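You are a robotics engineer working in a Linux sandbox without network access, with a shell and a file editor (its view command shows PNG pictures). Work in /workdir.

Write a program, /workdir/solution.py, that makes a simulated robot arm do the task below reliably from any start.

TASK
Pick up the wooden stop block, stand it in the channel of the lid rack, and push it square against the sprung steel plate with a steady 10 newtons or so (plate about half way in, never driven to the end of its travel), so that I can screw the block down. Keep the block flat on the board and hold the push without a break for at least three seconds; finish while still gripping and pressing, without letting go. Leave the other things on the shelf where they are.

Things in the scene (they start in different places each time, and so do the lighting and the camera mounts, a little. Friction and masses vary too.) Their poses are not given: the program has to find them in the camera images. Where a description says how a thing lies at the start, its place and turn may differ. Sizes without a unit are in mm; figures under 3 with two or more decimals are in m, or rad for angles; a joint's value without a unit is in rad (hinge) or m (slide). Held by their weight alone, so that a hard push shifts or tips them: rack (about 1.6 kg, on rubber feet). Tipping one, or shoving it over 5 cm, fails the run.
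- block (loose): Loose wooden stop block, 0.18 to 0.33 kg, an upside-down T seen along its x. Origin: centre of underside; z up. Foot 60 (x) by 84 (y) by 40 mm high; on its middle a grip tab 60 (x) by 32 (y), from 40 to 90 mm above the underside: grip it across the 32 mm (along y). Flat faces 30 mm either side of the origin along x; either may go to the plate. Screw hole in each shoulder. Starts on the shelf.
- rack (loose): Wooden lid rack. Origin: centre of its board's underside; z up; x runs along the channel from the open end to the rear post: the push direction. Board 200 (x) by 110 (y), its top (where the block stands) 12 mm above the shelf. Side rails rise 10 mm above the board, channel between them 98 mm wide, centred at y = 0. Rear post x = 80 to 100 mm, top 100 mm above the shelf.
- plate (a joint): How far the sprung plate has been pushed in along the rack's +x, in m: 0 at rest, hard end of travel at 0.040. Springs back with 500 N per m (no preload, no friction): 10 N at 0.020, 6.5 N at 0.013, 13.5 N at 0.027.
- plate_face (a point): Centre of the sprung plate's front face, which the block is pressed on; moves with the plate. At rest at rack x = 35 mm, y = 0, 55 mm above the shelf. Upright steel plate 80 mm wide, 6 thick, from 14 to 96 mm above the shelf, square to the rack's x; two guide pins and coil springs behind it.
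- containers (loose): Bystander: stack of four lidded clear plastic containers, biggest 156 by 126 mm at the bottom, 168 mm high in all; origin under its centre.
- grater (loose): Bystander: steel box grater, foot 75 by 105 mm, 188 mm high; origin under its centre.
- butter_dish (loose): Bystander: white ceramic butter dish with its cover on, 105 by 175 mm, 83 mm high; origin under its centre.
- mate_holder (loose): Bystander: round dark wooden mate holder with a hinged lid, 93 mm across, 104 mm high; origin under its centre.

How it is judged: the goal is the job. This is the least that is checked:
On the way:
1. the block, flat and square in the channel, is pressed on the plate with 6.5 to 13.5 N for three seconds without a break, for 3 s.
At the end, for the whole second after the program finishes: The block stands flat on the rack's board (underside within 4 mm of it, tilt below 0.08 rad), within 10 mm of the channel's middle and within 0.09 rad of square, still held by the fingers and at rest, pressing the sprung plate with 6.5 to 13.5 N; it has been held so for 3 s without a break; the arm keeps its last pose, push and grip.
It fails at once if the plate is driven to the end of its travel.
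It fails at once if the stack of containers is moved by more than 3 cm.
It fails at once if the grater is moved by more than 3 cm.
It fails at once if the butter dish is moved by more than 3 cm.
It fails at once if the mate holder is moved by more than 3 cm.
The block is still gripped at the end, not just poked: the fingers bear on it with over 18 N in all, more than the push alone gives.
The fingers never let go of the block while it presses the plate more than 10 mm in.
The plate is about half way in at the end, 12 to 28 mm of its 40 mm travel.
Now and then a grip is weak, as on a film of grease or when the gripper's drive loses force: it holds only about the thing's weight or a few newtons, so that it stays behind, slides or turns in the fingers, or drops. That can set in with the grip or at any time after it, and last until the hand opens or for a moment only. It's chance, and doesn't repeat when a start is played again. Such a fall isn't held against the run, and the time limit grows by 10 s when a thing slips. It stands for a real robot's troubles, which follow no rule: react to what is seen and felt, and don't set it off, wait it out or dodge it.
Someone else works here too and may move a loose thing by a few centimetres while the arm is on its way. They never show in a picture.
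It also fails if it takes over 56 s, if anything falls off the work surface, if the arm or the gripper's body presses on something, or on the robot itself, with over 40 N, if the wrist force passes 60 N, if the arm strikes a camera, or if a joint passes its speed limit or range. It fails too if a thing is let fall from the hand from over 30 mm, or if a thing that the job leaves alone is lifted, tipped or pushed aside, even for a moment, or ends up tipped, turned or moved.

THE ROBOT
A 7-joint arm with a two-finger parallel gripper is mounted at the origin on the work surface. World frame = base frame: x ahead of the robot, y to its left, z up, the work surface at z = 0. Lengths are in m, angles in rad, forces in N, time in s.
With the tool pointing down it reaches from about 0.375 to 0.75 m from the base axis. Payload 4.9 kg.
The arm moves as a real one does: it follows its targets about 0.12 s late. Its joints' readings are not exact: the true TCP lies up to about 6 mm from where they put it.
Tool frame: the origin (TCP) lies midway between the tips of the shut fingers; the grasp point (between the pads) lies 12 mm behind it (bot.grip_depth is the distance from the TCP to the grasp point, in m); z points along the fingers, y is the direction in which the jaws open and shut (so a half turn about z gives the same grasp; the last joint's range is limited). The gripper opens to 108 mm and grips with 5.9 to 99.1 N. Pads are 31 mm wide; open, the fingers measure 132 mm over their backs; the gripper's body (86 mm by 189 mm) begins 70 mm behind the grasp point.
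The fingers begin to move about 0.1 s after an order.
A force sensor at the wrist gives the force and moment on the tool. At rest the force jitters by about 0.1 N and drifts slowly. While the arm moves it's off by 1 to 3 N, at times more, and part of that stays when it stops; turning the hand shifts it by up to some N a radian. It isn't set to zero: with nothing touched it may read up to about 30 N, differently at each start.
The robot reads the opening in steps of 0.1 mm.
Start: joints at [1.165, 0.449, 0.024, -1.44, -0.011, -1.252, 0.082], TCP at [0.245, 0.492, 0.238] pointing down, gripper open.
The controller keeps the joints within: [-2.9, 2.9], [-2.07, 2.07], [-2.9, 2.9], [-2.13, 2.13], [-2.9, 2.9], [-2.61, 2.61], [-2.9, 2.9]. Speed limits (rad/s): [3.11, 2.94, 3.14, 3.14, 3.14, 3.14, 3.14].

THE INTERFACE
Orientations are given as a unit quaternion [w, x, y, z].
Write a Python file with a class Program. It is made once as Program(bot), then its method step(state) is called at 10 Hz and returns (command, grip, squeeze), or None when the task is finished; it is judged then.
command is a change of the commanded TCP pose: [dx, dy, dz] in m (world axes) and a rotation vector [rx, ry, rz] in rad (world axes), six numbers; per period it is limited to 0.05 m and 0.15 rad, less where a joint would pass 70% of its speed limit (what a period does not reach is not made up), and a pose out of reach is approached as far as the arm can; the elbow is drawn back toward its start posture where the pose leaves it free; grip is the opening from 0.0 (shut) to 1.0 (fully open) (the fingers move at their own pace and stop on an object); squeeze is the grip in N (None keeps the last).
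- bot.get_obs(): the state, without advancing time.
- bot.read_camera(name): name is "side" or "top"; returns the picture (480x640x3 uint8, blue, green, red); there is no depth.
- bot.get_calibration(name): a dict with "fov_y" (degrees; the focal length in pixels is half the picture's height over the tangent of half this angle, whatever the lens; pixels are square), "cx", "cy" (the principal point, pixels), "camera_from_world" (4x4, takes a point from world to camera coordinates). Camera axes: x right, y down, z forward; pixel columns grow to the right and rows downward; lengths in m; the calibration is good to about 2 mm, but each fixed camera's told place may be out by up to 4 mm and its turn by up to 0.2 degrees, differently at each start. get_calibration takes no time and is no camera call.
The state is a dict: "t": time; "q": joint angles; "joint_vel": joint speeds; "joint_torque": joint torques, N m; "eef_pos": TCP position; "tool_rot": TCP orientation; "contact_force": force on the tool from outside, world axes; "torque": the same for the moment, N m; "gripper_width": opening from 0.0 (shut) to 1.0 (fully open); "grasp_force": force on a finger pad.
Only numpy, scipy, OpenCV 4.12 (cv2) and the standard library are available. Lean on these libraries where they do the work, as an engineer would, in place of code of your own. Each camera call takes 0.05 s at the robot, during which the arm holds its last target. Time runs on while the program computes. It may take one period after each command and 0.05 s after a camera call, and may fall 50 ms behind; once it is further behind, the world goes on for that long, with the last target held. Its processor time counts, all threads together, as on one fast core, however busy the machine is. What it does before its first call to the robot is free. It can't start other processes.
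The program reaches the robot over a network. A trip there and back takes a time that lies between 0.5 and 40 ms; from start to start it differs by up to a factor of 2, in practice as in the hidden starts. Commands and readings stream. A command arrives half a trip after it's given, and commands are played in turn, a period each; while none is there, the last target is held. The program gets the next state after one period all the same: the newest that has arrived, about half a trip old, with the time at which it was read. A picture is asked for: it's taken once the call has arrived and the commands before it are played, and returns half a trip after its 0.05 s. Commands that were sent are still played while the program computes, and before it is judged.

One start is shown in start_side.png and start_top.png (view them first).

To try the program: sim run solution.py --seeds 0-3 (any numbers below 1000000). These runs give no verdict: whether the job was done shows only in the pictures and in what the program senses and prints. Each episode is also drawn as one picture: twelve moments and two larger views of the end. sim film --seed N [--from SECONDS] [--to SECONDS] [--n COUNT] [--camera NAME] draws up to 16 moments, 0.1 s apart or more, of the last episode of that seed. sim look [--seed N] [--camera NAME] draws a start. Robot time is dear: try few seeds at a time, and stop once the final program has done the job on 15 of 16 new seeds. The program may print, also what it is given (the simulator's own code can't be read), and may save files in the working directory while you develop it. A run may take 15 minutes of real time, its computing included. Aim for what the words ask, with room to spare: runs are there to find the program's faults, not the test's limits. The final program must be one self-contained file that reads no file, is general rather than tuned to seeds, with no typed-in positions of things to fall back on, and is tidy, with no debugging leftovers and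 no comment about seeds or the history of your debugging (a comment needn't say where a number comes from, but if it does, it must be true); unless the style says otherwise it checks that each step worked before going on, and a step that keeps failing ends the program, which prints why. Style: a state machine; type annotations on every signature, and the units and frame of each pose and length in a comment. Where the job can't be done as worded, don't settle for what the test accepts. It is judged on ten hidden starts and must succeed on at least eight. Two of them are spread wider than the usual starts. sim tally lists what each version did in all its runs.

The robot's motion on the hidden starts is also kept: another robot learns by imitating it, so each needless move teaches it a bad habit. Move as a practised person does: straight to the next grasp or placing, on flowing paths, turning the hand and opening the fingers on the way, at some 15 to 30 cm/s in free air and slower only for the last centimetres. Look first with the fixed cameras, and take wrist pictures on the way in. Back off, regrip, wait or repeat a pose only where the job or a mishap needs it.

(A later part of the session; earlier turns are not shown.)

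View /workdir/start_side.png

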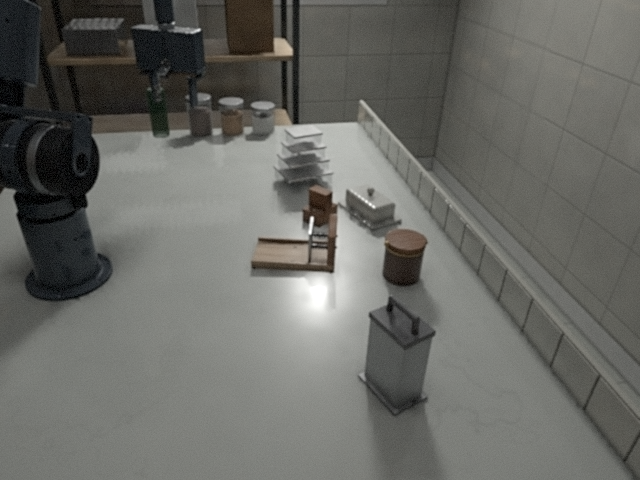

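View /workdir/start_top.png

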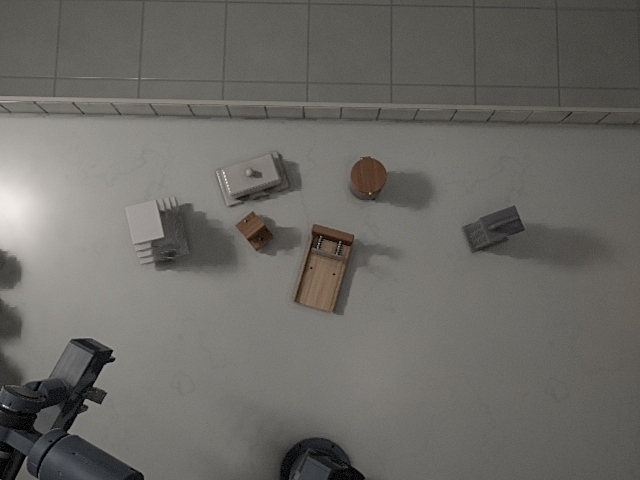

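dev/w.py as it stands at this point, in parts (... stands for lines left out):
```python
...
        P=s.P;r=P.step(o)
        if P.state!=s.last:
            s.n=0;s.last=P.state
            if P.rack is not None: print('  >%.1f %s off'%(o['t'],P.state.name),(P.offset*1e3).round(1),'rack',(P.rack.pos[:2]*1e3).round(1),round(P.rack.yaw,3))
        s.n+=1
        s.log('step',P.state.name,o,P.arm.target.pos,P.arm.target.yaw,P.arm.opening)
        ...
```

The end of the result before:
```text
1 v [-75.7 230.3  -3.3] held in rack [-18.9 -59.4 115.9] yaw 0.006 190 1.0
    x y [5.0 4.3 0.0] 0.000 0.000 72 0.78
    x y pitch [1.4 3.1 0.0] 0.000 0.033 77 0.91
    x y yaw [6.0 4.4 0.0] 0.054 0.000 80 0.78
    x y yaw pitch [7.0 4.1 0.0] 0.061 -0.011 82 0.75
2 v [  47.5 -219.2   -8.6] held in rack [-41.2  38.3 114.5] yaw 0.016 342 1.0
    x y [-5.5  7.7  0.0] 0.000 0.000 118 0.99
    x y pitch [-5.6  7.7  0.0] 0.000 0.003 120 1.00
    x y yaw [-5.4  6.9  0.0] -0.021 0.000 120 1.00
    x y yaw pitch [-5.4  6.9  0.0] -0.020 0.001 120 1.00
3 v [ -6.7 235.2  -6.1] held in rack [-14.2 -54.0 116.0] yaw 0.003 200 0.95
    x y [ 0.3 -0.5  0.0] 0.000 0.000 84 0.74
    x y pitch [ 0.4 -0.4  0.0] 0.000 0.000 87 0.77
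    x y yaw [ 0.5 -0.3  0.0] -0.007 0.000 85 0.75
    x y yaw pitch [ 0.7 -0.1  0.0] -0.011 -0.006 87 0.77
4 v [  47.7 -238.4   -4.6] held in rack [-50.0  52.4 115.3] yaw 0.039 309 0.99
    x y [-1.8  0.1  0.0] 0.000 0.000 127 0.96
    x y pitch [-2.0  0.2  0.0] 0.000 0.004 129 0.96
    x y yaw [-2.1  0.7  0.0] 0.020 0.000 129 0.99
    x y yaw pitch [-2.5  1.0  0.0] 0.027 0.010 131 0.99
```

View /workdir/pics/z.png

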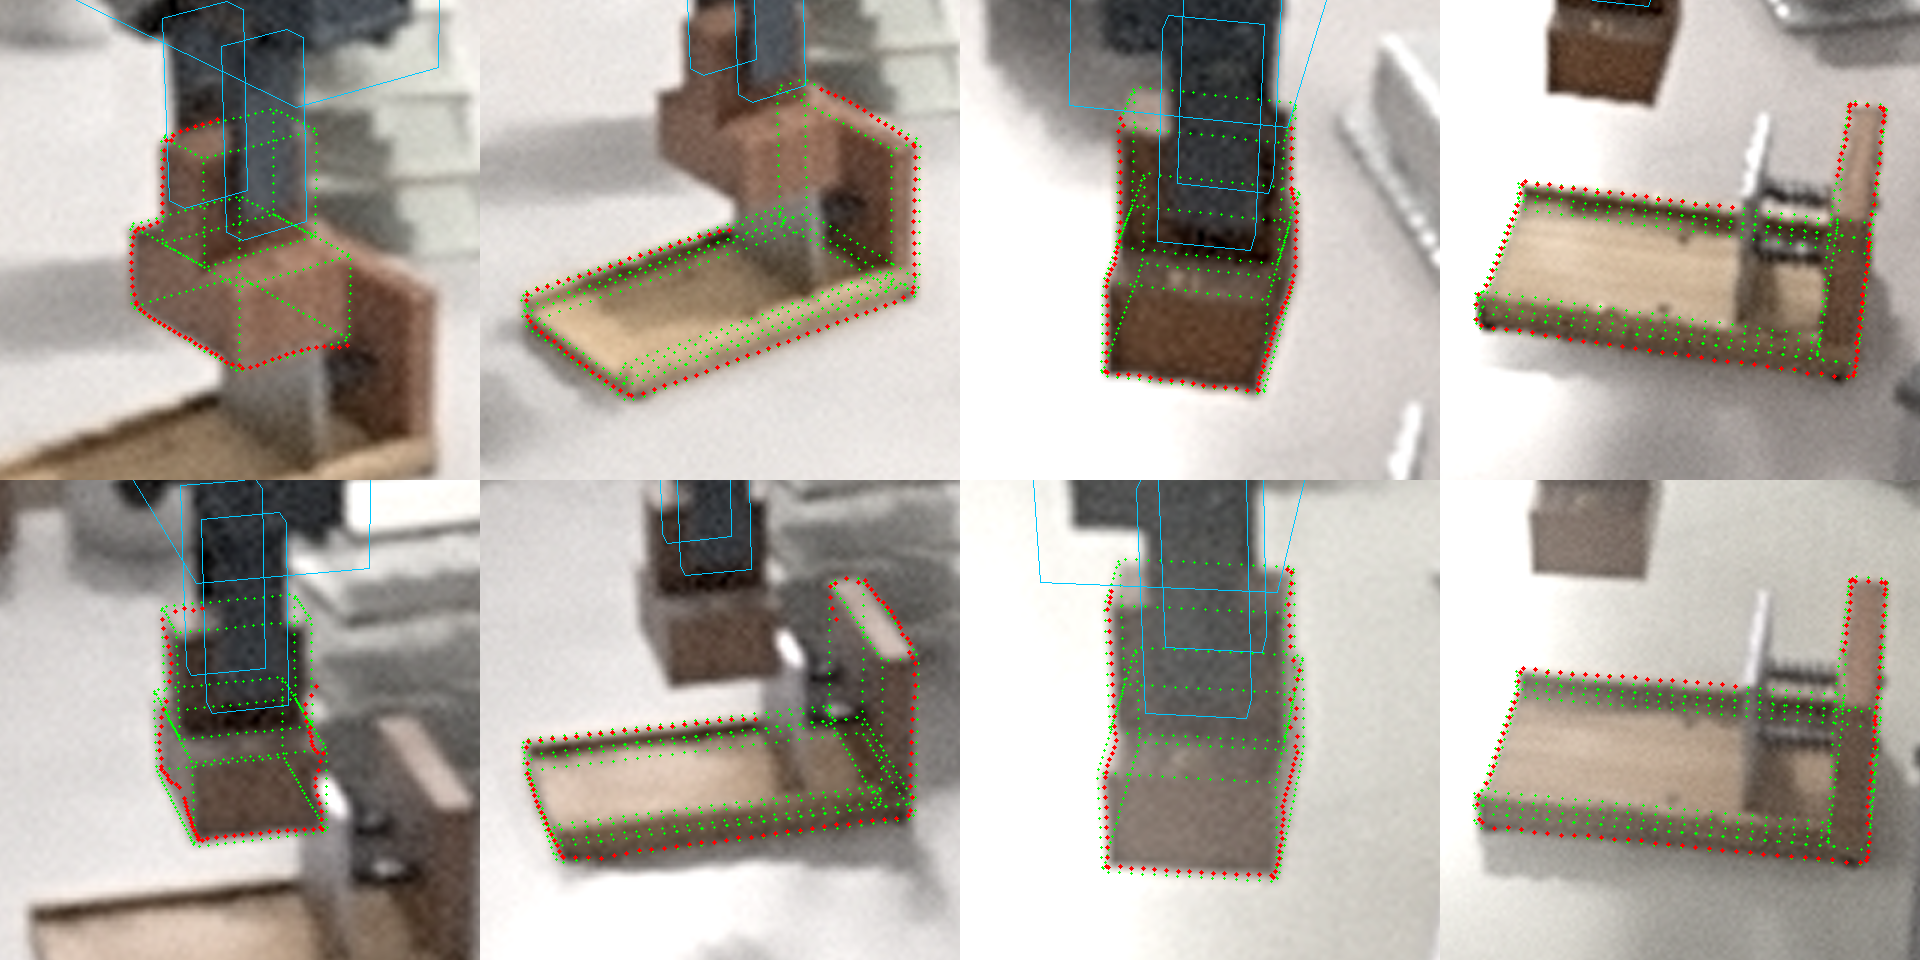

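```bash
cd /workdir; cat > dev/tm.py <<'E'
import sys;sys.path.insert(0,'/workdir');sys.path.insert(0,'/workdir/dev')
import numpy as np, solution, w
from solution import *
def carry(self):
    arm=self.arm;p=arm.target.pos+.05*UP
    yield from self.follow(arm.path([p],arm.target.yaw,.1))
    R=[];d=np.array([1.,0,0])*(1 if p[0]<.52 else -1)
    for s in (1,-1,1,-1,0):
        for k,v in enumerate((.006,.012,.018,.02,.02,.014,.007,0) if s else (0,0,0,0,0)):
            if k==4:
                a=self.bot.get_obs();view,h=self.picture('side');b=self.bot.get_obs();held=self.held_block(h)
                f=refine([view],BLOCK,held,[self.hand_body(h),(RACK,self.rack)],'x y')
                vx=(b['eef_pos']-a['eef_pos'])[0]/(b['t']-a['t'])
                R.append((vx,(f.pose.pos-held.pos)[0]));print('dt %.3f (%.3f) v %.3f'%(b['t']-a['t'],a['t']-arm.state['t'],vx),((f.pose.pos-held.pos)*1e3).round(1),round(f.share,2))
            arm.shift(d*s*v);yield
    print('slope ms',np.polyfit(*np.array(R).T,1)[0]*1e3)
    return State.DONE
solution.Program.carry=carry
Program=w.Program
E
dev/go.sh dev/tm.py 2,4,5,6,9 | grep -v '  >'
```

```text
seed 2: ran (9.63 s, 0.17 s of it while the program computed)
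  peaks (forces smoothed over 0.04 s; joint_speed as a share of its limit): {'wrist_N': 4.44, 'joint_speed': 0.19}; upsets: ['block was moved 19 mm at 1.6 s']
  printed:
    dt 0.100 (0.000) v 0.184 [-1.   2.7  0. ] 0.89
    dt 0.100 (0.000) v -0.184 [4.2 1.9 0. ] 0.84
    dt 0.092 (0.000) v 0.185 [0.7 2.7 0. ] 0.86
    dt 0.092 (0.000) v -0.184 [2.8 1.5 0. ] 0.86
    dt 0.092 (0.000) v -0.001 [-0.   1.1  0. ] 0.97
    slope ms -9.927826855666106
seed 4: ran (9.81 s, 0.17 s of it while the program computed)
  peaks (forces smoothed over 0.04 s; joint_speed as a share of its limit): {'wrist_N': 3.66, 'joint_speed': 0.18}
  printed:
    dt 0.083 (0.000) v 0.186 [-1.7  0.1  0. ] 0.92
    dt 0.083 (0.000) v -0.185 [1.7 0.1 0. ] 0.94
    dt 0.075 (0.000) v 0.186 [-0.2 -0.1  0. ] 0.93
    dt 0.083 (0.000) v -0.185 [ 1.9 -0.2  0. ] 0.95
    dt 0.083 (0.000) v -0.001 [-0. -0.  0.] 0.94
    slope ms -7.381417075315964
seed 5: ran (11.41 s, 0.17 s of it while the program computed)
  peaks (forces smoothed over 0.04 s; joint_speed as a share of its limit): {'wrist_N': 4.3, 'joint_speed': 0.2}
  printed:
    dt 0.083 (0.000) v -0.186 [ 1.  -0.1  0. ] 0.99
    dt 0.075 (0.000) v 0.187 [-0.8 -0.1  0. ] 1.0
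    dt 0.083 (0.000) v -0.186 [ 0.9 -0.2  0. ] 0.97
    dt 0.075 (0.000) v 0.187 [-0.9 -0.3  0. ] 0.96
    dt 0.083 (0.000) v 0.001 [-0.4  0.3  0. ] 0.99
    slope ms -4.838429770569416
seed 6: ran (10.14 s, 0.18 s of it while the program computed)
  peaks (forces smoothed over 0.04 s; joint_speed as a share of its limit): {'wrist_N': 3.75, 'joint_speed': 0.23}
  printed:
    dt 0.083 (0.000) v -0.184 [-0.1  0.1  0. ] 0.93
    dt 0.083 (0.000) v 0.185 [-0.7  0.2  0. ] 0.97
    dt 0.083 (0.000) v -0.185 [-0.1 -0.4  0. ] 0.94
    dt 0.083 (0.000) v 0.185 [-0.7  0.2  0. ] 0.97
    dt 0.083 (0.000) v 0.003 [0.2 0.7 0. ] 0.95
    slope ms -1.6156736208869291
seed 9: ran (11.23 s, 0.17 s of it while the program computed)
  peaks (forces smoothed over 0.04 s; joint_speed as a share of its limit): {'wrist_N': 4.39, 'joint_speed': 0.22}; upsets: ['block was moved 22 mm at 3.2 s']
  printed:
    dt 0.092 (0.000) v 0.184 [-1.5 -0.4  0. ] 0.98
    dt 0.100 (0.000) v -0.184 [ 1.6 -0.5  0. ] 0.96
    dt 0.100 (0.000) v 0.184 [-3.  -0.4  0. ] 0.95
    dt 0.092 (0.000) v -0.184 [ 0.1 -0.3  0. ] 0.93
    dt 0.092 (0.000) v -0.001 [-0.4 -0.1  0. ] 0.99
    slope ms -8.330256991047317
seed 2 drawn, picture: /workdir/pics/film_64_2.png
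seed 4 drawn, picture: /workdir/pics/film_64_4.png
seed 5 drawn, picture: /workdir/pics/film_64_5.png
seed 6 drawn, picture: /workdir/pics/film_64_6.png
seed 9 drawn, picture: /workdir/pics/film_64_9.png
5 run
```

```bash
cd /workdir; python3 - <<'E'
s=open('solution.py').read()
s=s.replace('''against the rack in one picture before it is lowered. Lowering and pushing are guided by the wrist force.
''','''against the rack in one picture before it is lowered. Lowering and pushing are guided by the wrist force.
By its own weight the rack stands only about 6 N, so the block bears down on the board while it pushes;
the friction that this adds is measured on the way to the plate and taken off the reading.
''')
a=s.index("# The robot\n");b=s.index("def wrap")
s=s[:a]+'''BLOCK_WEIGHT = 2.5      # N, roughly

# The robot
PERIOD = 0.1            # s
PICTURE_TIME = 0.05     # s
FULL_OPENING = 0.108    # m
INNER_REACH = 0.38      # m from the base axis
SWING_RADIUS = 0.42     # m from the base axis; the middle of a long move stays outside it

# The job
GRIP_HEIGHT = 0.058     # m, block z of the fingertips
OPENING = 0.080         # m between the pads on the way in
REGRIP_OPENING = 0.056  # m
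CARRY_SQUEEZE = 25.0    # N; light, so that in a knock the block gives way in the fingers
PUSH_SQUEEZE = 90.0     # N
TRAVEL_HEIGHT = 0.200   # m, world z of the empty fingertips: above every bystander
CARRY_HEIGHT = 0.115    # m, world z of the block's underside: above the post, the dish and the mate holder
LANDING_X = -0.020      # m, rack x at which the block is set down
PUSH_FORCE = 10.0       # N on the plate
BEARING_FORCE = 38.0    # N on the board, to pin the rack
BUMP_FORCE = 10.0       # N of unexpected force that stops a free move
HOLD_TIME = 3.5         # s
MAX_VISITS = 6          # of any one state


'''+s[b:]
s=s.replace("SPRING = 500.0          # N/m\n\nBLOCK_WEIGHT","SPRING = 500.0          # N/m\nBLOCK_WEIGHT")
s=s.replace("radii[nearest] > INNER_RADIUS","radii[nearest] > SWING_RADIUS").replace("(INNER_RADIUS + 0.02)","(SWING_RADIUS + 0.02)")
s=s.replace("CLOSING = 1.6 ","CLOSING = 2.0 ")
s=s.replace('''            self.done = min(self.done + self.speed * tick, self.along[-1])
''','''            self.done += self.speed * tick
        if self.left < 0.3 * self.speed * PERIOD:
            self.done = self.along[-1]
''')
s=s.replace('''    def path(self, waypoints''','''    def catch_up(self) -> None:
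        """With the hand at rest sideways, order again any part of a move that the arm could not reach."""
        if ground_distance(self.pose.pos, self.sent.pos) > 0.003:
            self.sent = replace(self.sent, pos=at_height(self.pose.pos, self.sent.pos[2]))

    def path(self, waypoints''')
a=s.index("class State(Enum)")
s=s[:a]+'''class State(Enum):
    LOOK = auto()
    REACH = auto()
    GRASP = auto()
    CARRY = auto()
    LOWER = auto()
    PUSH = auto()
    HOLD = auto()
    DONE = auto()
    # These only follow a mishap.
    EASE_OFF = auto()
    REGRIP = auto()
    FIND = auto()
    STAND_CLEAR = auto()
    FAILED = auto()


Steps = Generator[None, None, State]  # a state's work: yields once a period and returns the next state


class Program:
    """The state machine. Poses of things are as the cameras see them; poses of the hand, as the joints tell them."""

    def __init__(self, bot: Any) -> None:
        cv2.setNumThreads(1)
        self.bot = bot
        self.arm = Arm(bot.get_obs())
        self.cameras = {name: Camera(bot.get_calibration(name)) for name in ("top", "side")}
        self.rack: Optional[Pose] = None
        self.block: Optional[Pose] = None   # where it was last known to be
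        self.offset = -GRIP_HEIGHT * UP     # m, world: from the TCP to the origin of the gripped block
        self.doubt = 0.0                    # m by which the offset's height may be out; if any, regrip on the board
        self.free_force = np.zeros(3)       # N, world: the wrist's reading with the block hanging free
        self.friction = 0.22                # of the block on the board, until it is measured
        self.seat_height = 0.0              # m, world z of the TCP with the block on the board
        self.visits: Counter[State] = Counter()
        self.state = State.LOOK
        self.steps = self.look()

    def step(self, state: dict) -> Optional[tuple[Array, float, float]]:
        self.arm.read(state)
        while self.state not in (State.DONE, State.FAILED):
            try:
                next(self.steps)
                return self.arm.command()
            except StopIteration as finished:
                self.enter(finished.value)
        return None

    def enter(self, state: State) -> None:
        self.visits[state] += 1
        if self.visits[state] > MAX_VISITS:
            state = self.report(f"giving up, as {state.name} was tried {MAX_VISITS} times", State.FAILED)
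        self.state = state
        work = {State.LOOK: self.look, State.REACH: self.reach, State.GRASP: self.grasp, State.CARRY: self.carry,
                State.LOWER: self.lower, State.PUSH: self.push, State.HOLD: self.hold,
                State.EASE_OFF: self.ease_off, State.REGRIP: self.regrip, State.FIND: self.find,
                State.STAND_CLEAR: self.stand_clear}
        if state in work:
            self.steps = work[state]()

    def say(self, message: str) -> None:
        print(f"{self.arm.state['t']:.1f} s, {self.state.name}: {message}")

    def report(self, message: str, then: State) -> State:
        self.say(message)
        return then

    # ------------------------------------------------------------------------------------------ seeing

    def picture(self, name: str) -> tuple[View, Pose]:
        """A picture, and the hand's pose at the moment it was taken."""
        before = self.bot.get_obs()
        image = self.bot.read_camera(name)
        after = self.bot.get_obs()
        a, b = (Arm.pose_in(state, self.arm.target.yaw) for state in (before, after))
        share = 0.8 * max(1 - PICTURE_TIME / max(after["t"] - before["t"], 1e-6), 0.0)  # most of the trip comes first
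        return View(self.cameras[name], image), Pose(a.pos + share * (b.pos - a.pos), a.yaw + share * (b.yaw - a.yaw))

    def hand_body(self, hand: Pose) -> Body:
        """The hand where the cameras would see it."""
        return hand_shape(self.arm.width), replace(hand, pos=hand.pos + at_height(self.offset, 0.0))

    def held_block(self, hand: Pose) -> Pose:
        return Pose(hand.pos + self.offset, hand.yaw)

    def in_channel(self) -> bool:
        x, y, z = self.rack.to_local(self.block.pos)
        return abs(x) < 0.1 and abs(y) < 0.02 and abs(z - BOARD_TOP) < 0.001

    def track_rack(self, view: View, others: Sequence[Body]) -> None:
        fit = track(view, RACK, self.rack, others, radius=0.07, turn=0.4)
        if fit.is_good(matched=80, share=0.5):
            self.rack = fit.pose

    def align_cameras(self, top: View, side: View) -> None:
        """Shift both cameras until they agree on where the things are, at a place nearer to the top one's."""
        pairs = [(self.rack, refine([side], RACK, self.rack, [(BLOCK, self.block)])),
                 (self.block, refine([side], BLOCK, self.block, [(RACK, self.rack)]))]
        gaps = [fit.pose.pos - pose.pos for pose, fit in pairs if fit.is_good()]
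        if gaps:
            gap = np.mean(gaps, axis=0)  # m, world
            shift = 0.4 * gap
            top.camera.centre += shift
            side.camera.centre += shift - gap
            self.rack, self.block = (replace(pose, pos=pose.pos + shift) for pose in (self.rack, self.block))

    def find_in_channel(self, view: View, others: Sequence[Body]) -> Optional[Pose]:
        """The block's pose, if it is seen standing on the board between the rails."""
        starts = [Pose(self.rack.to_world([x, 0, BOARD_TOP]), self.rack.yaw) for x in np.arange(0.0, -0.1, -0.015)]
        rough = max((refine([view], BLOCK, start, others, free="x") for start in starts), key=lambda fit: fit.merit)
        fit = refine([view], BLOCK, rough.pose, others)
        x, y, _ = self.rack.to_local(fit.pose.pos)
        fits_in = x < CONTACT_X + 0.008 and abs(y) < 0.010 and abs(fit.pose.yaw - self.rack.yaw) < 0.3
        return fit.pose if fits_in and fit.is_good(matched=30, share=0.75) else None

    def find_leaning(self, views: Sequence[View], others: Sequence[Body]) -> Optional[Pose]:
        """The block's pose, if it is seen about upright with part of it on the rack."""
        yaws = np.radians(range(0, 180, 30))
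        near = Pose(self.rack.to_world([-0.03, 0, BOARD_TOP]), 0.0)
        starts = [search(view, BLOCK, near, 0.13, [yaw], others)[1] for view in views for yaw in yaws]
        fits = [refine(views, BLOCK, start, others, free="x y z yaw pitch roll") for start in starts]
        fit = max(fits, key=lambda fit: fit.merit)
        upright = fit.pose.rot[2, 2] > np.cos(0.5) and -0.005 < fit.pose.pos[2] < 0.035
        return fit.pose if upright and fit.is_good(matched=60, share=0.65) else None

    def measure_held_block(self, grasp_yaw: float) -> None:
        """Update the rack's pose and the block's place in the hand, which has turned since grasp_yaw (rad)."""
        view, hand = self.picture("side")
        held, body = self.held_block(hand), self.hand_body(hand)
        self.track_rack(view, [body, (BLOCK, held)])
        others = [body, (RACK, self.rack)]
        fit = refine([view], BLOCK, held, others, free="x y pitch")
        if fit.share < 0.85:
            start = search(view, BLOCK, held, 0.04, [held.yaw], others)[1]
            fit = max([fit] + [refine([view], BLOCK, replace(start, pitch=pitch), others, free="x y pitch")
                               for pitch in (-0.2, 0.0, 0.2)], key=lambda other: other.merit)
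        if not fit.is_good(matched=35, share=0.5):
            self.doubt = 0.02
            self.say("the held block is not to be made out; lowering it by feel")
            return

        # A block that has slid down looks the same as one nearer to the camera. The change is taken as a slide
        # when it is more than the arm's error and the turning of an off-centre grip can account for.
        change = fit.pose.to_world([0, 0, 0.035]) - held.to_world([0, 0, 0.035])  # m, world, of the block's middle
        swing = (held.rot[:, 0] - Pose(held.pos, grasp_yaw).rot[:, 0])[:2]
        spread = 0.002 ** 2 * np.eye(2) + 0.004 ** 2 * np.outer(swing, swing)  # m^2
        sight = held.pos - view.camera.centre
        sight /= sight[2]
        slide = float(change[:2] @ sight[:2] / (sight[:2] @ sight[:2]))  # m
        unlikely = slide > 0 and change[:2] @ np.linalg.solve(spread, change[:2]) > 3.5 ** 2
        if self.doubt or unlikely or abs(fit.pose.pitch) > 0.08:
            self.offset += at_height(change, 0.0) - slide * sight
            self.doubt = 0.004 + 0.035 * abs(fit.pose.pitch)
            self.say(f"the block has slid {slide * 1000:.0f} mm and turned {fit.pose.pitch:.2f} rad in the fingers")
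        else:
            self.offset += at_height(change, 0.0)

    # ------------------------------------------------------------------------------------------ moving

    def grasp_point(self) -> Array:
        """Where the TCP (m, world) must be to grip the block."""
        return self.block.to_world([0, 0, GRIP_HEIGHT]) - at_height(self.offset, 0.0)

    def grasp_yaw(self) -> float:
        """The hand's yaw (rad) for the grip that needs least turning, there and on to the rack."""
        bearing = np.arctan2(self.block.pos[1], self.block.pos[0])
        nearest = bearing + wrap(self.block.yaw - bearing, np.pi)
        yaws = [yaw for yaw in nearest + np.pi * np.array([-1, 0, 1]) if abs(yaw - bearing) < 2.3]
        return min(yaws, key=lambda yaw: abs(yaw - self.arm.target.yaw) + 1.5 * abs(yaw - self.rack.yaw))

    def over_landing(self, height: float) -> Array:
        """The TCP (m, world) that puts the block's underside at a height (m, world z) over its landing place."""
        for x in np.linspace(LANDING_X, -0.004, 5):
            point = self.rack.to_world([x, 0, height]) - self.offset
            if np.hypot(*point[:2]) > INNER_REACH:
                break
        return point

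    def follow(self, path: Path, stop_short: float = 0.0,
               holding: bool = False) -> Generator[None, None, Optional[str]]:
        """Follow a path until stop_short (m) is left of it; on trouble, stop and return what it was."""
        arm = self.arm
        while path.left > stop_short:
            arm.target = path.advance()
            yield
            jolt = arm.force - arm.usual_force
            if np.linalg.norm(jolt) > BUMP_FORCE:
                arm.target = replace(arm.target, pos=arm.pose.pos + 0.006 * jolt / np.linalg.norm(jolt))
                yield from self.wait(3)
                return "bumped into something"
            if holding and not arm.has_tab:
                arm.shift(max(arm.pose.pos[2] + 0.01 - arm.target.pos[2], 0.0) * UP)
                return "the block slipped out of the fingers"
        return None

    def wait(self, periods: int) -> Generator[None, None, None]:
        for _ in range(periods):
            yield

    def open_fingers(self, opening: float) -> Generator[None, None, None]:
        """Open to a width (m) between the pads."""
        self.arm.opening, self.arm.squeeze = opening, CARRY_SQUEEZE
        for _ in range(10):
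            yield
            if self.arm.width > opening - 0.008:
                break

    def contact(self) -> Array:
        """The rack's force (N, rack frame) on the block."""
        return (self.arm.force - self.free_force) @ self.rack.rot

    def plate_force(self) -> float:
        """Force (N) on the plate while the block is being slid forward."""
        along, _, bearing = self.contact()
        return float(-along - self.friction * max(bearing, 0.0))

    def depth(self) -> float:
        """How far (m) the plate is in, judged by where the hand is; negative before the block meets it."""
        return float(self.rack.to_local(self.arm.pose.pos + self.offset)[0]) - CONTACT_X

    def grip_gives_way(self) -> bool:
        """Whether the fingers have lost force or sunk down the tab while bearing on the board."""
        return not self.arm.grips_firmly or self.arm.pose.pos[2] < self.seat_height - 0.002

    def slide(self, advance: float, bearing: float) -> None:
        """Move along the channel (m), bearing on the board with a force (N) and yielding to the rails."""
        _, sideways, upward = self.contact()
        give = np.clip(6e-5 * (sideways - np.clip(sideways, -1.0, 1.0)), -5e-4, 5e-4)
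        rise = np.clip(2.5e-5 * (upward - bearing), -9e-4, 9e-4)
        self.arm.shift(self.rack.rot @ [advance, give, rise])

    # ------------------------------------------------------------------------------------------ states

    def look(self) -> Steps:
        """Find the rack and the block with both cameras."""
        (top, _), (side, hand) = self.picture("top"), self.picture("side")
        first_look = self.block is None
        racks = [refine([top], RACK, pose, []) for pose in survey(top, RACK, np.radians(range(0, 360, 10)), [])[:2]]
        rack = max(racks, key=lambda fit: fit.merit, default=None)
        if rack is not None and rack.is_good(matched=100, share=0.5):
            self.rack = replace(rack.pose, yaw=wrap(rack.pose.yaw))
        elif self.rack is None:
            yield
            return self.report("the rack is not to be seen", State.LOOK)
        others = [(RACK, self.rack), self.hand_body(hand)]
        blocks = [refine([top] if first_look else [top, side], BLOCK, pose, others)
                  for pose in survey(top, BLOCK, np.radians(range(0, 180, 15)), others)[:3]]
        best = max(blocks, key=lambda fit: fit.share * fit.is_good(), default=None)
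        block = best.pose if best is not None and best.is_good(share=0.7) else None
        block = block or self.find_in_channel(side, others) or self.find_leaning([top, side], others)
        if block is None:
            yield
            return self.report("the block is not to be seen standing upright", State.LOOK)
        self.block = block
        if first_look:
            self.align_cameras(top, side)
        return State.REACH

    def reach(self) -> Steps:
        """Swing over to the block, look whether it is still there, and come down around its tab."""
        arm = self.arm
        arm.opening, arm.squeeze = OPENING, CARRY_SQUEEZE
        start, goal, yaw = arm.target.pos, self.grasp_point(), self.grasp_yaw()
        clear = self.block.pos[2] + TAB_TOP + 0.015  # m, world z above which the fingers may move sideways
        ahead, aside, _ = arm.target.to_local(goal)
        if start[2] < clear + 0.03 and abs(ahead) < 0.02 and abs(aside) < 0.012 and abs(yaw - arm.target.yaw) < 0.3:
            path = arm.path([at_height(goal, (start[2] + goal[2]) / 2), goal], yaw, 0.04)
        else:
            height = TRAVEL_HEIGHT if ground_distance(start, goal) > 0.12 else max(clear + 0.045, start[2] - 0.02)
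            first, over = at_height(start, max(start[2], height)), at_height(goal, height)
            path = arm.path([first, *detour(first, over), over, at_height(goal, clear), goal], yaw, 0.04,
                            straight_start=max(clear - start[2], 0.0), straight_end=0.08)
            trouble = yield from self.follow(path, stop_short=0.09)
            if trouble:
                return self.report(trouble, State.STAND_CLEAR)
            if self.block.pos[2] == 0:
                view, hand = self.picture("side")
                self.track_rack(view, [self.hand_body(hand), (BLOCK, self.block)])
                fit = track(view, BLOCK, self.block, [self.hand_body(hand), (RACK, self.rack)], radius=0.07, turn=0.6)
                if fit.is_good(matched=40):
                    self.block = fit.pose
            goal, yaw = self.grasp_point(), yaw + wrap(self.block.yaw - yaw, np.pi)
            corner = at_height(goal, max(arm.target.pos[2] - 0.02, clear + 0.005))
            path = arm.path([corner, at_height(goal, clear - 0.01), goal], yaw, 0.04, straight_end=clear - goal[2])
        trouble = yield from self.follow(path, stop_short=0.012)
        if not trouble:
            arm.opening = 0.0
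            trouble = yield from self.follow(path)
        return self.report(trouble, State.STAND_CLEAR) if trouble else State.GRASP

    def grasp(self) -> Steps:
        """Close on the tab, and see where the block then sits in the hand."""
        arm = self.arm
        arm.opening = 0.0
        for _ in range(10):
            if arm.state["grasp_force"] < 0.1:
                self.free_force = arm.usual_force - BLOCK_WEIGHT * UP
            yield
            if arm.grips_firmly or arm.width < TAB_WIDTH - 0.005:
                break
        if not arm.grips_firmly:
            return self.report(f"no firm grip on the tab ({arm.width * 1000:.0f} mm, "
                               f"{arm.state['grasp_force']:.0f} N)",
                               State.REGRIP if arm.has_tab and self.in_channel() else State.FIND)
        arm.catch_up()
        hand = arm.pose
        self.offset[2] = self.block.pos[2] - hand.pos[2]
        self.doubt = 0.0 if self.block.pos[2] == 0 or self.in_channel() else 0.008
        if self.in_channel():
            square = abs(hand.yaw - self.rack.yaw) < 0.04
            return State.PUSH if square else State.CARRY
        if not self.doubt:
            view, hand = self.picture("side")
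            held = self.held_block(hand)
            fit = track(view, BLOCK, held, [self.hand_body(hand), (RACK, self.rack)], radius=0.03, turn=0.0)
            if fit.is_good(matched=35):
                self.block = fit.pose
                if abs(held.to_local(fit.pose.pos)[0]) > 0.012:
                    return self.report("the tab is gripped too near its end", State.FIND)
                self.offset = fit.pose.pos - hand.pos
        return State.CARRY

    def carry(self) -> Steps:
        """Take the block in an arch to just above the rails, measuring it against the rack on the way."""
        arm = self.arm
        grasp_yaw = arm.target.yaw
        rails = BOARD_TOP + RAIL_HEIGHT + 0.003  # m, world z of the underside where the slow part begins
        over = self.over_landing(CARRY_HEIGHT)
        first = at_height(arm.target.pos, over[2])
        lead = (over - first) * min(0.12 / (ground_distance(first, over) + 1e-6), 0.5)
        middle = [first + lead, *detour(first + lead, over - lead), over - lead]
        path = arm.path([first, *middle, over, self.over_landing(0.08), self.over_landing(rails)], self.rack.yaw,
                        0.02, straight_start=0.03, straight_end=0.12)
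        trouble = yield from self.follow(path, stop_short=0.12, holding=True)
        if not trouble:
            self.measure_held_block(grasp_yaw)
            corner = at_height(self.over_landing(0.0), arm.target.pos[2] - 0.005)
            path = arm.path([corner, self.over_landing(0.07), self.over_landing(rails + self.doubt)], self.rack.yaw,
                            0.02, straight_end=0.06)
            trouble = yield from self.follow(path, holding=True)
        if trouble:
            self.block = self.held_block(arm.pose)
            return self.report(trouble, State.CARRY if arm.has_tab else State.FIND)
        return State.LOWER

    def lower(self) -> Steps:
        """Feel the block down past the rails onto the board."""
        arm = self.arm
        readings: deque[tuple[Array, Array]] = deque(maxlen=8)  # force (N) and moment (N m), world
        sidesteps = 0
        while True:
            readings.append((arm.force, arm.state["torque"]))
            self.free_force, free_moment = np.median(list(readings)[:-1] or readings, axis=0)
            held = self.held_block(arm.pose)
            self.block = replace(held, pos=at_height(held.pos, BOARD_TOP))
            gap = held.pos[2] - BOARD_TOP  # m
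            if not arm.has_tab:
                return self.report("the block slipped out of the fingers", State.FIND)
            if gap < -0.002 - self.doubt:
                return self.report("the board is not felt", State.REGRIP)
            if self.contact()[2] < 2.5:
                if len(readings) == 3:
                    arm.catch_up()
                to_go = arm.target.pos[2] + self.offset[2] - BOARD_TOP  # m
                arm.shift(-np.clip(0.5 * to_go, 0.0008, 0.0014) * UP)
                yield
                continue
            if gap < 0.0015 and not self.doubt:
                return State.PUSH
            arm.target = replace(arm.target, pos=at_height(arm.target.pos, arm.pose.pos[2]))
            if sidesteps == 2 or abs(gap - RAIL_HEIGHT) > 0.002 + min(self.doubt, 0.003):
                return self.report(f"the block has moved in the fingers (landed {gap * 1000:.0f} mm early)",
                                   State.REGRIP)
            self.say("the block stands on a rail; moving it over")
            sidesteps += 1
            left = self.rack.rot[:, 1]
            aside = -0.006 * np.sign((arm.state["torque"] - free_moment) @ self.rack.rot[:, 0]) * left
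            self.offset -= aside
            raised = arm.target.pos + 0.003 * UP
            yield from self.follow(arm.path([raised, raised + aside], arm.target.yaw, 0.02))
            yield from self.wait(2)
            readings.clear()

    def push(self) -> Steps:
        """Bear down on the board and slide the block along it until the plate pushes back with the force wanted."""
        arm = self.arm
        arm.squeeze = PUSH_SQUEEZE
        self.seat_height = arm.pose.pos[2]
        bearing, start = BEARING_FORCE, self.depth()
        free_slide = np.zeros(3)  # N, rack frame: sum of the forces while sliding toward the plate
        lags: list[float] = []    # m by which the plate, judged by its force, lags behind the hand
        advances = [0.0, 0.0]     # m
        while len(advances) < 80:
            depth = self.depth()
            if start + 0.003 < depth < -0.006 and self.contact()[2] > 10:
                free_slide += self.contact()
                self.friction = -free_slide[0] / free_slide[2]
            force = self.plate_force()
            lag = depth - force / SPRING
            if self.grip_gives_way() or lag > 0.010:
                return self.report("the block gives way in the fingers", State.EASE_OFF)
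            if force > 5 and lag < -0.012:
                return self.report("the block is jammed", State.EASE_OFF)
            if force > 2:
                if len(lags) > 2 and lag > np.median(lags) + 0.003:
                    if bearing > BEARING_FORCE:
                        self.say("the rack stands no more")
                        break
                    self.say("the rack slid; bearing down harder")
                    bearing, lags = BEARING_FORCE + 7, []
                    advances += [0.0, 0.0]
                    for _ in range(4):
                        self.slide(0.0, bearing)
                        yield
                    continue
                lags.append(lag)
                force = SPRING * (depth - np.mean(lags[-4:]))
            missing = (PUSH_FORCE - max(force, 0.0)) / SPRING - advances[-1] - 0.5 * advances[-2]  # m
            if missing < 0.0003:
                break
            fastest = advances[-1] + 0.001 if self.contact()[2] > min(4 * force, 0.85 * bearing) else 0.001
            advances.append(float(np.clip(0.5 * missing, 0.0005, min(fastest, 0.003))))
            self.slide(advances[-1], bearing)
            yield
        return State.HOLD

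    def hold(self) -> Steps:
        """Keep still and watch that the push stays as it is."""
        arm = self.arm
        yield from self.wait(3)
        began, settled, depth = arm.state["t"], self.contact(), self.depth()
        forces = [self.plate_force()]
        while arm.state["t"] - began < HOLD_TIME:
            if self.grip_gives_way() or self.contact()[0] - settled[0] > 3 or abs(self.depth() - depth) > 0.002:
                return self.report("the push was broken", State.EASE_OFF)
            if len(forces) == 3 and not 7 < np.median(forces) < 13:
                return self.report(f"the plate takes {np.median(forces):.1f} N", State.EASE_OFF)
            yield
            forces.append(self.plate_force())
        return self.report(f"held {np.median(forces[:3]):.1f} N on the plate for {HOLD_TIME} s, "
                           f"bearing down with {self.contact()[2]:.0f} N", State.DONE)

    def ease_off(self) -> Steps:
        """Let the plate come back and take the load off the board, so that the fingers can open."""
        arm = self.arm
        back = max(self.depth() + 0.003, 0.0) * self.rack.rot[:, 0]
        yield from self.follow(arm.path([arm.pose.pos - back], arm.target.yaw, 0.03))
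        yield from self.wait(2)
        for _ in range(10):
            if -self.contact()[0] < 3.5:
                held = self.held_block(arm.pose)
                self.block = replace(held, pos=at_height(held.pos, BOARD_TOP))
                return State.REGRIP
            self.slide(-0.002, 0.0)
            yield
        return self.report("the plate does not come back", State.FAILED)

    def regrip(self) -> Steps:
        """With the block standing in the channel, open the fingers and take its tab afresh."""
        arm = self.arm
        yield from self.open_fingers(REGRIP_OPENING)
        view, hand = self.picture("side")
        body = self.hand_body(hand)
        self.track_rack(view, [body, (BLOCK, self.block)])
        x, y, _ = self.rack.to_local(self.block.pos)
        places = np.unique(np.minimum(x + np.array([-0.016, -0.008, 0.0, 0.008]), CONTACT_X))  # m, rack x
        starts = [Pose(self.rack.to_world([place, y, BOARD_TOP]), self.rack.yaw) for place in places]
        fit = max((refine([view], BLOCK, start, [body, (RACK, self.rack)], free="x") for start in starts),
                  key=lambda fit: fit.merit)
        if fit.is_good(matched=12) and self.rack.to_local(fit.pose.pos)[0] < CONTACT_X + 0.005:
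            x = self.rack.to_local(fit.pose.pos)[0]
        self.block = Pose(self.rack.to_world([min(x, CONTACT_X), y, BOARD_TOP]), self.rack.yaw)
        trouble = yield from self.follow(arm.path([self.grasp_point()], self.rack.yaw, 0.04))
        return self.report(trouble, State.STAND_CLEAR) if trouble else State.GRASP

    def find(self) -> Steps:
        """Open the fingers and look from the side for the block, near where it was last."""
        arm = self.arm
        yield from self.open_fingers(OPENING)
        x, y, _ = self.rack.to_local(self.block.pos)
        near_rack = abs(x) < 0.15 and abs(y) < 0.11
        if near_rack and arm.target.pos[2] < 0.16:
            yield from self.follow(arm.path([at_height(arm.target.pos, 0.165)], arm.target.yaw, 0.08))
        view, hand = self.picture("side")
        self.track_rack(view, [self.hand_body(hand)])
        others = [self.hand_body(hand), (RACK, self.rack)]
        block = self.find_in_channel(view, others) if near_rack else None
        if block is None:
            last = Pose(at_height(self.block.pos, 0.0), self.block.yaw)
            fit = track(view, BLOCK, last, others, radius=0.12, turn=np.pi / 2)
            x, y, _ = self.rack.to_local(fit.pose.pos)
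            if not fit.is_good(matched=60, share=0.75) or (abs(x) < 0.125 and abs(y) < 0.08):
                return self.report("the block is not to be made out from the side", State.STAND_CLEAR)
            block = fit.pose
        self.block = block
        return State.REACH

    def stand_clear(self) -> Steps:
        """Take the hand up and aside, out of the top camera's view of the block and the rack."""
        arm = self.arm
        arm.opening = OPENING
        bearings = [np.arctan2(pose.pos[1], pose.pos[0]) for pose in (self.block, self.rack)]
        bearing = min((min(bearings) - 0.55, max(bearings) + 0.55), key=lambda side: abs(side - bearings[0]))
        first = at_height(arm.target.pos, TRAVEL_HEIGHT + 0.03)
        goal = at_height(SWING_RADIUS * np.array([np.cos(bearing), np.sin(bearing)]), first[2])
        waypoints = [at_height(first, max(0.15, arm.target.pos[2])), first, *detour(first, goal), goal]
        trouble = yield from self.follow(arm.path(waypoints, arm.target.yaw, 0.12))
        return self.report(trouble, State.STAND_CLEAR) if trouble else State.LOOK
'''
open('solution.py','w').write(s)
s=open('dev/w.py').read()
s=s.replace("        s.n+=1","""        if r is None and P.rack is not None:
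            S=solution;v,h=P.picture('side');old=P.rack;b=P.held_block(h);hb=P.hand_body(h);P.track_rack(v,[hb,(S.BLOCK,b)])
            f=S.refine([v],S.BLOCK,b,[hb,(S.RACK,P.rack)],'x')
            print('  END rack moved',(old.to_local(P.rack.pos)*1e3).round(1)[:2],'depth %.1f seen %.1f (%.0f %.2f) mu %.3f'%(P.depth()*1e3,P.rack.to_local(f.pose.pos)[0]*1e3-5,f.matched,f.share,P.friction),P.contact().round(1))
        s.n+=1""")
s=s.replace("""print('  >%.1f %s off'%(o['t'],P.state.name),(P.offset*1e3).round(1),'rack',(P.rack.pos[:2]*1e3).round(1),round(P.rack.yaw,3))""","""s.tr.append('%.1f %s'%(o['t'],P.state.name)+(str((P.offset*1e3).round(0)) if P.state.name in('CARRY','LOWER') else ''))""").replace("s.n=0\n    def log","s.n=0;s.tr=[]\n    def log").replace("            S=solution;","            print('  ',' > '.join(s.tr));S=solution;")
open('dev/w.py','w').write(s)
E
dev/go.sh dev/w.py 0-3 | grep -v drawn; python3 dev/lg.py 2 6 12.5 | cut -c1-150
```

```text
seed 0: ran (15.79 s, 0.33 s of it while the program computed)
  peaks (forces smoothed over 0.04 s; joint_speed as a share of its limit): {'wrist_N': 49.82, 'joint_speed': 0.28}
  printed:
    14.3 s, HOLD: held 9.7 N on the plate for 3.5 s, bearing down with 44 N
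       0.0 REACH > 3.3 GRASP > 3.7 CARRY[  2.  -0. -58.] > 7.2 LOWER[  3.  -4. -58.] > 8.3 PUSH > 10.6 HOLD > 14.3 DONE
      END rack moved [-0.2 -0.4] depth 22.7 seen 21.7 (15 0.82) mu 0.251 [-20.3   1.2  43.7]
seed 1: ran (16.46 s, 0.17 s of it while the program computed)
  peaks (forces smoothed over 0.04 s; joint_speed as a share of its limit): {'wrist_N': 49.87, 'joint_speed': 0.21}
  printed:
    15.1 s, HOLD: held 9.7 N on the plate for 3.5 s, bearing down with 45 N
       0.0 REACH > 4.3 GRASP > 4.7 CARRY[  1.  -1. -57.] > 7.9 LOWER[  2.   6. -57.] > 9.0 PUSH > 11.3 HOLD > 15.1 DONE
      END rack moved [-0.2 -0.5] depth 23.2 seen 23.9 (31 0.85) mu 0.221 [-20.6   1.4  45.2]
seed 2: ran (15.14 s, 0.17 s of it while the program computed)
  peaks (forces smoothed over 0.04 s; joint_speed as a share of its limit): {'wrist_N': 49.16, 'joint_speed': 0.18}; upsets: ['block was moved 19 mm at 1.6 s']
  printed:
    13.7 s, HOLD: held 9.5 N on the plate for 3.5 s, bearing down with 44 N
       0.0 REACH > 2.8 GRASP > 3.2 CARRY[  1.  -1. -58.] > 6.7 LOWER[ -1.   7. -58.] > 7.9 PUSH > 9.9 HOLD > 13.7 DONE
      END rack moved [ 0.1 -0. ] depth 17.3 seen 17.9 (18 0.70) mu 0.237 [-20.1   0.8  44.3]
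seed 3: ran (17.19 s, 0.23 s of it while the program computed)
  peaks (forces smoothed over 0.04 s; joint_speed as a share of its limit): {'wrist_N': 50.05, 'joint_speed': 0.2}; upsets: ['block was moved 25 mm at 2.7 s']
  printed:
    15.8 s, HOLD: held 10.0 N on the plate for 3.5 s, bearing down with 45 N
       0.0 REACH > 4.5 GRASP > 4.9 CARRY[  1.  -4. -57.] > 8.6 LOWER[  2.   0. -57.] > 9.8 PUSH > 12.0 HOLD > 15.8 DONE
      END rack moved [-0.2 -0.1] depth 22.4 seen 21.5 (23 0.61) mu 0.201 [-19.8   0.6  45. ]
4 run
6.03 CARRY  [ 572.1 -153.5  105.9] -0.41 lag [-0.5  0.8 22.5] 0.001 F [-0.3  0.2 -2.7] M [ 13.0 -15.9   4.2] w 32.3 g 24.6
6.12 CARRY  [ 572.1 -153.5   99.8] -0.41 lag [-0.4  1.0 18.4] 0.001 F [ 0.0 -0.1 -3.0] M [ 11.6 -17.6   4.2] w 32.3 g 24.6
6.22 CARRY  [ 572.1 -153.5   94.9] -0.41 lag [-0.2  0.7 15.1] 0.001 F [-0.1 -0.2 -3.2] M [  9.7 -17.3   4.1] w 32.3 g 24.6
6.33 CARRY  [ 572.1 -153.5   90.9] -0.41 lag [-0.1  0.4 12.5] 0.001 F [-0.1 -0.0 -3.2] M [ 11.0 -17.6   5.4] w 32.3 g 24.6
6.42 CARRY  [ 572.1 -153.5   87.6] -0.41 lag [ 0.0  0.2 10.3] 0.000 F [ 0.1 -0.3 -3.3] M [  9.9 -17.8   5.3] w 32.3 g 24.6
6.53 CARRY  [ 572.1 -153.5   84.9] -0.41 lag [0.1 0.1 8.5] 0.000 F [ 0.5 -0.6 -3.4] M [ 10.8 -17.3   3.8] w 32.3 g 24.6
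6.62 CARRY  [ 572.1 -153.5   82.9] -0.41 lag [0.1 0.0 6.8] -0.000 F [-0.1 -0.7 -3.1] M [  9.7 -16.5   5.1] w 32.3 g 24.6
6.72 LOWER  [ 572.1 -153.5   81.5] -0.41 lag [0.1 0.0 5.1] -0.000 F [ 0.1  0.4 -3.4] M [  9.2 -18.1   2.7] w 32.3 g 24.6
6.83 LOWER  [ 572.1 -153.5   80.1] -0.41 lag [0.1 0.0 4.1] -0.000 F [ 0.4  0.0 -2.7] M [ 10.6 -17.4   6.0] w 32.3 g 24.6
6.92 LOWER  [ 572.1 -153.5   78.7] -0.41 lag [ 0.1 -0.0  3.7] -0.000 F [ 0.1 -0.1 -2.5] M [  8.9 -17.6   4.4] w 32.3 g 24.6
7.03 LOWER  [ 572.1 -153.5   77.3] -0.41 lag [0.1 0.0 3.7] -0.000 F [-0.1  0.1 -2.9] M [  8.9 -17.7   5.1] w 32.3 g 24.6
7.12 LOWER  [ 572.1 -153.5   75.9] -0.41 lag [0.1 0.0 3.7] -0.000 F [ 0.2 -0.1 -2.8] M [  9.6 -17.8   4.5] w 32.3 g 24.6
7.22 LOWER  [ 572.1 -153.5   74.5] -0.41 lag [ 0.1 -0.0  3.7] -0.000 F [-0.3 -0.2 -2.9] M [ 10.7 -16.3   4.9] w 32.3 g 24.6
7.33 LOWER  [ 572.1 -153.5   73.1] -0.41 lag [ 0.1 -0.0  3.7] -0.000 F [-0.5 -0.4 -2.9] M [ 10.1 -18.1   3.7] w 32.3 g 24.6
7.42 LOWER  [ 572.1 -153.5   71.7] -0.41 lag [0.1 0.0 3.6] -0.000 F [-0.1 -0.5 -3.0] M [ 10.0 -16.5   4.4] w 32.3 g 24.6
7.53 LOWER  [ 572.1 -153.5   70.8] -0.41 lag [0.1 0.0 3.1] -0.000 F [ 0.1  0.0 -2.6] M [ 10.0 -16.9   4.6] w 32.3 g 24.6
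7.62 LOWER  [ 572.1 -153.5   70.0] -0.41 lag [ 0.1 -0.0  2.5] -0.000 F [-0.0 -0.3 -2.9] M [ 11.4 -17.2   4.3] w 32.3 g 24.6
7.72 LOWER  [ 572.1 -153.5   69.2] -0.41 lag [ 0.0 -0.0  2.1] -0.000 F [ 0.0 -0.5 -3.4] M [ 10.4 -17.7   5.1] w 32.3 g 24.6
7.83 LOWER  [ 572.1 -153.5   68.4] -0.41 lag [ 0.0 -0.0  2.0] -0.000 F [-0.3 -0.4 -3.0] M [ 10.0 -16.6   4.2] w 32.3 g 24.6
7.92 PUSH   [ 573.0 -153.8   67.9] -0.41 lag [-0.7  0.1  2.1] 0.000 F [-4.6  1.5 16.7] M [34.6 74.1  4.4] w 32.3 g 24.6
8.03 PUSH   [ 574.9 -154.5   67.6] -0.41 lag [-2.4 -0.1  2.4] 0.000 F [-5.0  1.8 22.2] M [23.3 86.8  3.9] w 32.0 g 89.1
8.12 PUSH   [ 577.7 -155.6   67.5] -0.41 lag [-5.1 -0.3  2.4] 0.000 F [-8.5  2.5 33.4] M [ 39.4 163.6   3.8] w 32.0 g 89.1
8.22 PUSH   [ 580.5 -156.8   67.2] -0.41 lag [-6.7 -0.5  2.8] 0.000 F [-6.3  0.2 22.4] M [ -4.6 107.6   3.2] w 32.0 g 89.1
8.32 PUSH   [ 583.2 -158.0   66.9] -0.41 lag [-7.3 -0.6  3.0] 0.000 F [-6.5  0.2 23.2] M [ -8.3 117.9   2.9] w 32.0 g 89.1
8.43 PUSH   [ 586.0 -159.2   66.7] -0.41 lag [-7.3 -0.6  3.2] 0.000 F [-6.8 -0.0 26.7] M [ -6.2 137.9   3.9] w 32.0 g 89.1
8.53 PUSH   [ 588.7 -160.3   66.6] -0.41 lag [-7.3 -0.7  3.3] -0.000 F [-7.7  0.1 29.2] M [ -5.6 154.4   5.7] w 32.0 g 89.1
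8.62 PUSH   [ 591.5 -161.5   66.4] -0.41 lag [-7.3 -0.7  3.4] -0.000 F [-8.5 -0.1 30.5] M [ -3.5 165.6   4.5] w 32.0 g 89.1
8.72 PUSH   [ 594.3 -162.7   66.3] -0.41 lag [-7.3 -0.8  3.5] -0.000 F [-8.1  0.2 31.0] M [ -3.6 171.7   5.5] w 32.0 g 89.1
8.82 PUSH   [ 597.0 -163.9   66.3] -0.41 lag [-7.3 -0.8  3.5] -0.000 F [-8.9 -0.4 32.4] M [ -4.7 176.9   5.4] w 32.0 g 89.1
8.93 PUSH   [ 599.8 -165.1   66.2] -0.41 lag [-7.3 -0.8  3.5] -0.000 F [-10.4   0.1  33.8] M [ -0.2 206.1   7.9] w 32.0 g 89.1
9.03 PUSH   [ 602.5 -166.3   66.2] -0.41 lag [-7.6 -0.8  3.5] 0.000 F [-11.4  -0.3  34.8] M [  3.9 223.2  11.0] w 32.0 g 89.1
9.12 PUSH   [ 605.3 -167.4   66.3] -0.41 lag [-8.0 -0.9  3.5] 0.000 F [-12.3  -0.1  35.9] M [  6.3 256.0  17.2] w 32.0 g 89.0
9.22 PUSH   [ 608.0 -168.6   66.3] -0.41 lag [-8.4 -0.8  3.5] 0.000 F [-13.7   0.2  36.2] M [ 10.6 291.5  22.1] w 32.0 g 89.0
9.32 PUSH   [ 610.0 -169.4   66.4] -0.41 lag [-7.9 -0.8  3.4] 0.001 F [-15.2   0.4  37.8] M [ 13.5 325.5  26.0] w 32.0 g 89.0
9.43 PUSH   [ 611.3 -170.0   66.5] -0.41 lag [-6.9 -0.8  3.3] 0.001 F [-16.9   0.5  39.1] M [ 18.0 357.8  30.5] w 32.0 g 89.0
9.53 PUSH   [ 612.1 -170.4   66.6] -0.41 lag [-5.5 -0.8  3.2] 0.001 F [-18.0  -0.1  39.4] M [ 22.0 384.1  37.2] w 31.8 g 89.0
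9.62 PUSH   [ 612.7 -170.6   66.7] -0.41 lag [-4.6 -0.8  3.1] 0.001 F [-18.8   0.1  39.5] M [ 21.6 398.7  38.3] w 31.8 g 89.0
9.72 PUSH   [ 613.1 -170.8   66.8] -0.41 lag [-4.1 -0.8  3.0] 0.001 F [-18.7   0.2  38.4] M [ 19.8 401.6  37.9] w 31.8 g 89.0
9.82 PUSH   [ 613.6 -171.0   66.8] -0.41 lag [-3.9 -0.8  3.0] 0.001 F [-18.9   0.2  37.3] M [ 20.0 403.7  37.8] w 31.8 g 89.0
9.93 HOLD   [ 613.6 -171.0   66.8] -0.41 lag [-3.5 -0.8  3.0] 0.001 F [-19.1  -0.0  36.4] M [ 17.8 404.6  37.8] w 31.8 g 89.0
10.03 HOLD   [ 613.6 -171.0   66.8] -0.41 lag [-3.0 -0.8  3.0] 0.001 F [-19.3   0.4  36.4] M [ 18.2 405.9  36.6] w 31.8 g 89.0
10.12 HOLD   [ 613.6 -171.0   66.8] -0.41 lag [-2.8 -0.8  3.0] 0.001 F [-19.7   0.4  39.0] M [ 24.5 419.3  37.1] w 31.8 g 89.0
10.22 HOLD   [ 613.6 -171.0   66.8] -0.41 lag [-2.8 -0.8  2.9] 0.001 F [-20.8   0.8  44.2] M [ 33.6 442.6  38.8] w 31.8 g 89.0
10.32 HOLD   [ 613.6 -171.0   66.8] -0.41 lag [-2.8 -0.8  2.9] 0.001 F [-21.5   0.4  43.3] M [ 28.3 460.4  36.1] w 31.8 g 89.0
10.43 HOLD   [ 613.6 -171.0   66.8] -0.41 lag [-2.7 -0.8  2.9] 0.001 F [-19.7   0.4  41.0] M [ 25.1 421.6  38.8] w 31.8 g 89.0
10.53 HOLD   [ 613.6 -171.0   66.8] -0.41 lag [-2.7 -0.8  2.9] 0.001 F [-21.5   0.4  42.2] M [ 27.3 457.4  37.8] w 31.8 g 89.0
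10.62 HOLD   [ 613.6 -171.0   66.8] -0.41 lag [-2.7 -0.8  2.9] 0.001 F [-20.9   0.4  41.8] M [ 26.4 445.0  37.5] w 31.8 g 89.0
10.72 HOLD   [ 613.6 -171.0   66.8] -0.41 lag [-2.7 -0.8  2.9] 0.001 F [-20.6   0.6  41.6] M [ 28.0 437.7  35.8] w 31.8 g 89.0
10.82 HOLD   [ 613.6 -171.0   66.8] -0.41 lag [-2.7 -0.8  2.9] 0.001 F [-20.3   0.5  41.3] M [ 28.3 430.0  35.9] w 31.8 g 89.0
10.93 HOLD   [ 613.6 -171.0   66.8] -0.41 lag [-2.7 -0.8  2.9] 0.001 F [-20.3   0.4  41.4] M [ 27.2 431.8  38.1] w 31.8 g 89.0
11.03 HOLD   [ 613.6 -171.0   66.8] -0.41 lag [-2.7 -0.8  2.9] 0.001 F [-20.3   0.5  41.5] M [ 27.7 430.6  38.1] w 31.8 g 89.0
11.12 HOLD   [ 613.6 -171.0   66.8] -0.41 lag [-2.7 -0.8  2.9] 0.001 F [-20.3   0.4  41.4] M [ 27.7 429.9  38.0] w 31.8 g 89.0
11.22 HOLD   [ 613.6 -171.0   66.8] -0.41 lag [-2.7 -0.8  2.9] 0.001 F [-20.2   0.4  41.4] M [ 27.4 430.9  37.1] w 31.8 g 89.0
11.32 HOLD   [ 613.6 -171.0   66.8] -0.41 lag [-2.7 -0.8  2.9] 0.001 F [-20.4   0.4  41.4] M [ 28.2 430.8  37.4] w 31.8 g 89.0
11.43 HOLD   [ 613.6 -171.0   66.8] -0.41 lag [-2.7 -0.8  3.0] 0.001 F [-20.4   0.3  41.4] M [ 27.5 432.0  36.5] w 31.8 g 89.0
11.53 HOLD   [ 613.6 -171.0   66.8] -0.41 lag [-2.7 -0.8  2.9] 0.001 F [-20.4   0.4  41.4] M [ 28.6 431.3  37.1] w 31.8 g 89.0
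11.62 HOLD   [ 613.6 -171.0   66.8] -0.41 lag [-2.7 -0.8  2.9] 0.001 F [-20.2   0.5  41.4] M [ 27.5 431.1  38.2] w 31.8 g 89.0
11.72 HOLD   [ 613.6 -171.0   66.8] -0.41 lag [-2.7 -0.8  2.9] 0.001 F [-20.3   0.4  41.6] M [ 28.6 432.1  36.1] w 31.8 g 89.0
11.82 HOLD   [ 613.6 -171.0   66.8] -0.41 lag [-2.7 -0.8  2.9] 0.001 F [-20.4   0.3  41.4] M [ 28.4 431.2  37.5] w 31.8 g 89.0
11.93 HOLD   [ 613.6 -171.0   66.8] -0.41 lag [-2.7 -0.8  2.9] 0.001 F [-20.3   0.4  41.5] M [ 27.3 431.7  37.3] w 31.8 g 89.0
12.03 HOLD   [ 613.6 -171.0   66.8] -0.41 lag [-2.7 -0.8  2.9] 0.001 F [-20.3   0.4  41.4] M [ 28.2 430.9  37.5] w 31.8 g 89.0
12.12 HOLD   [ 613.6 -171.0   66.8] -0.41 lag [-2.7 -0.8  2.9] 0.001 F [-20.3   0.4  41.5] M [ 29.2 432.0  37.7] w 31.8 g 89.0
12.22 HOLD   [ 613.6 -171.0   66.8] -0.41 lag [-2.7 -0.7  2.9] 0.001 F [-20.3   0.4  41.3] M [ 29.3 430.2  36.9] w 31.8 g 89.0
12.32 HOLD   [ 613.6 -171.0   66.8] -0.41 lag [-2.7 -0.8  2.9] 0.001 F [-20.4   0.4  41.4] M [ 27.1 430.9  38.2] w 31.8 g 89.0
12.43 HOLD   [ 613.6 -171.0   66.8] -0.41 lag [-2.7 -0.8  2.9] 0.001 F [-20.3   0.5  41.3] M [ 29.4 432.6  36.6] w 31.8 g 89.0
```

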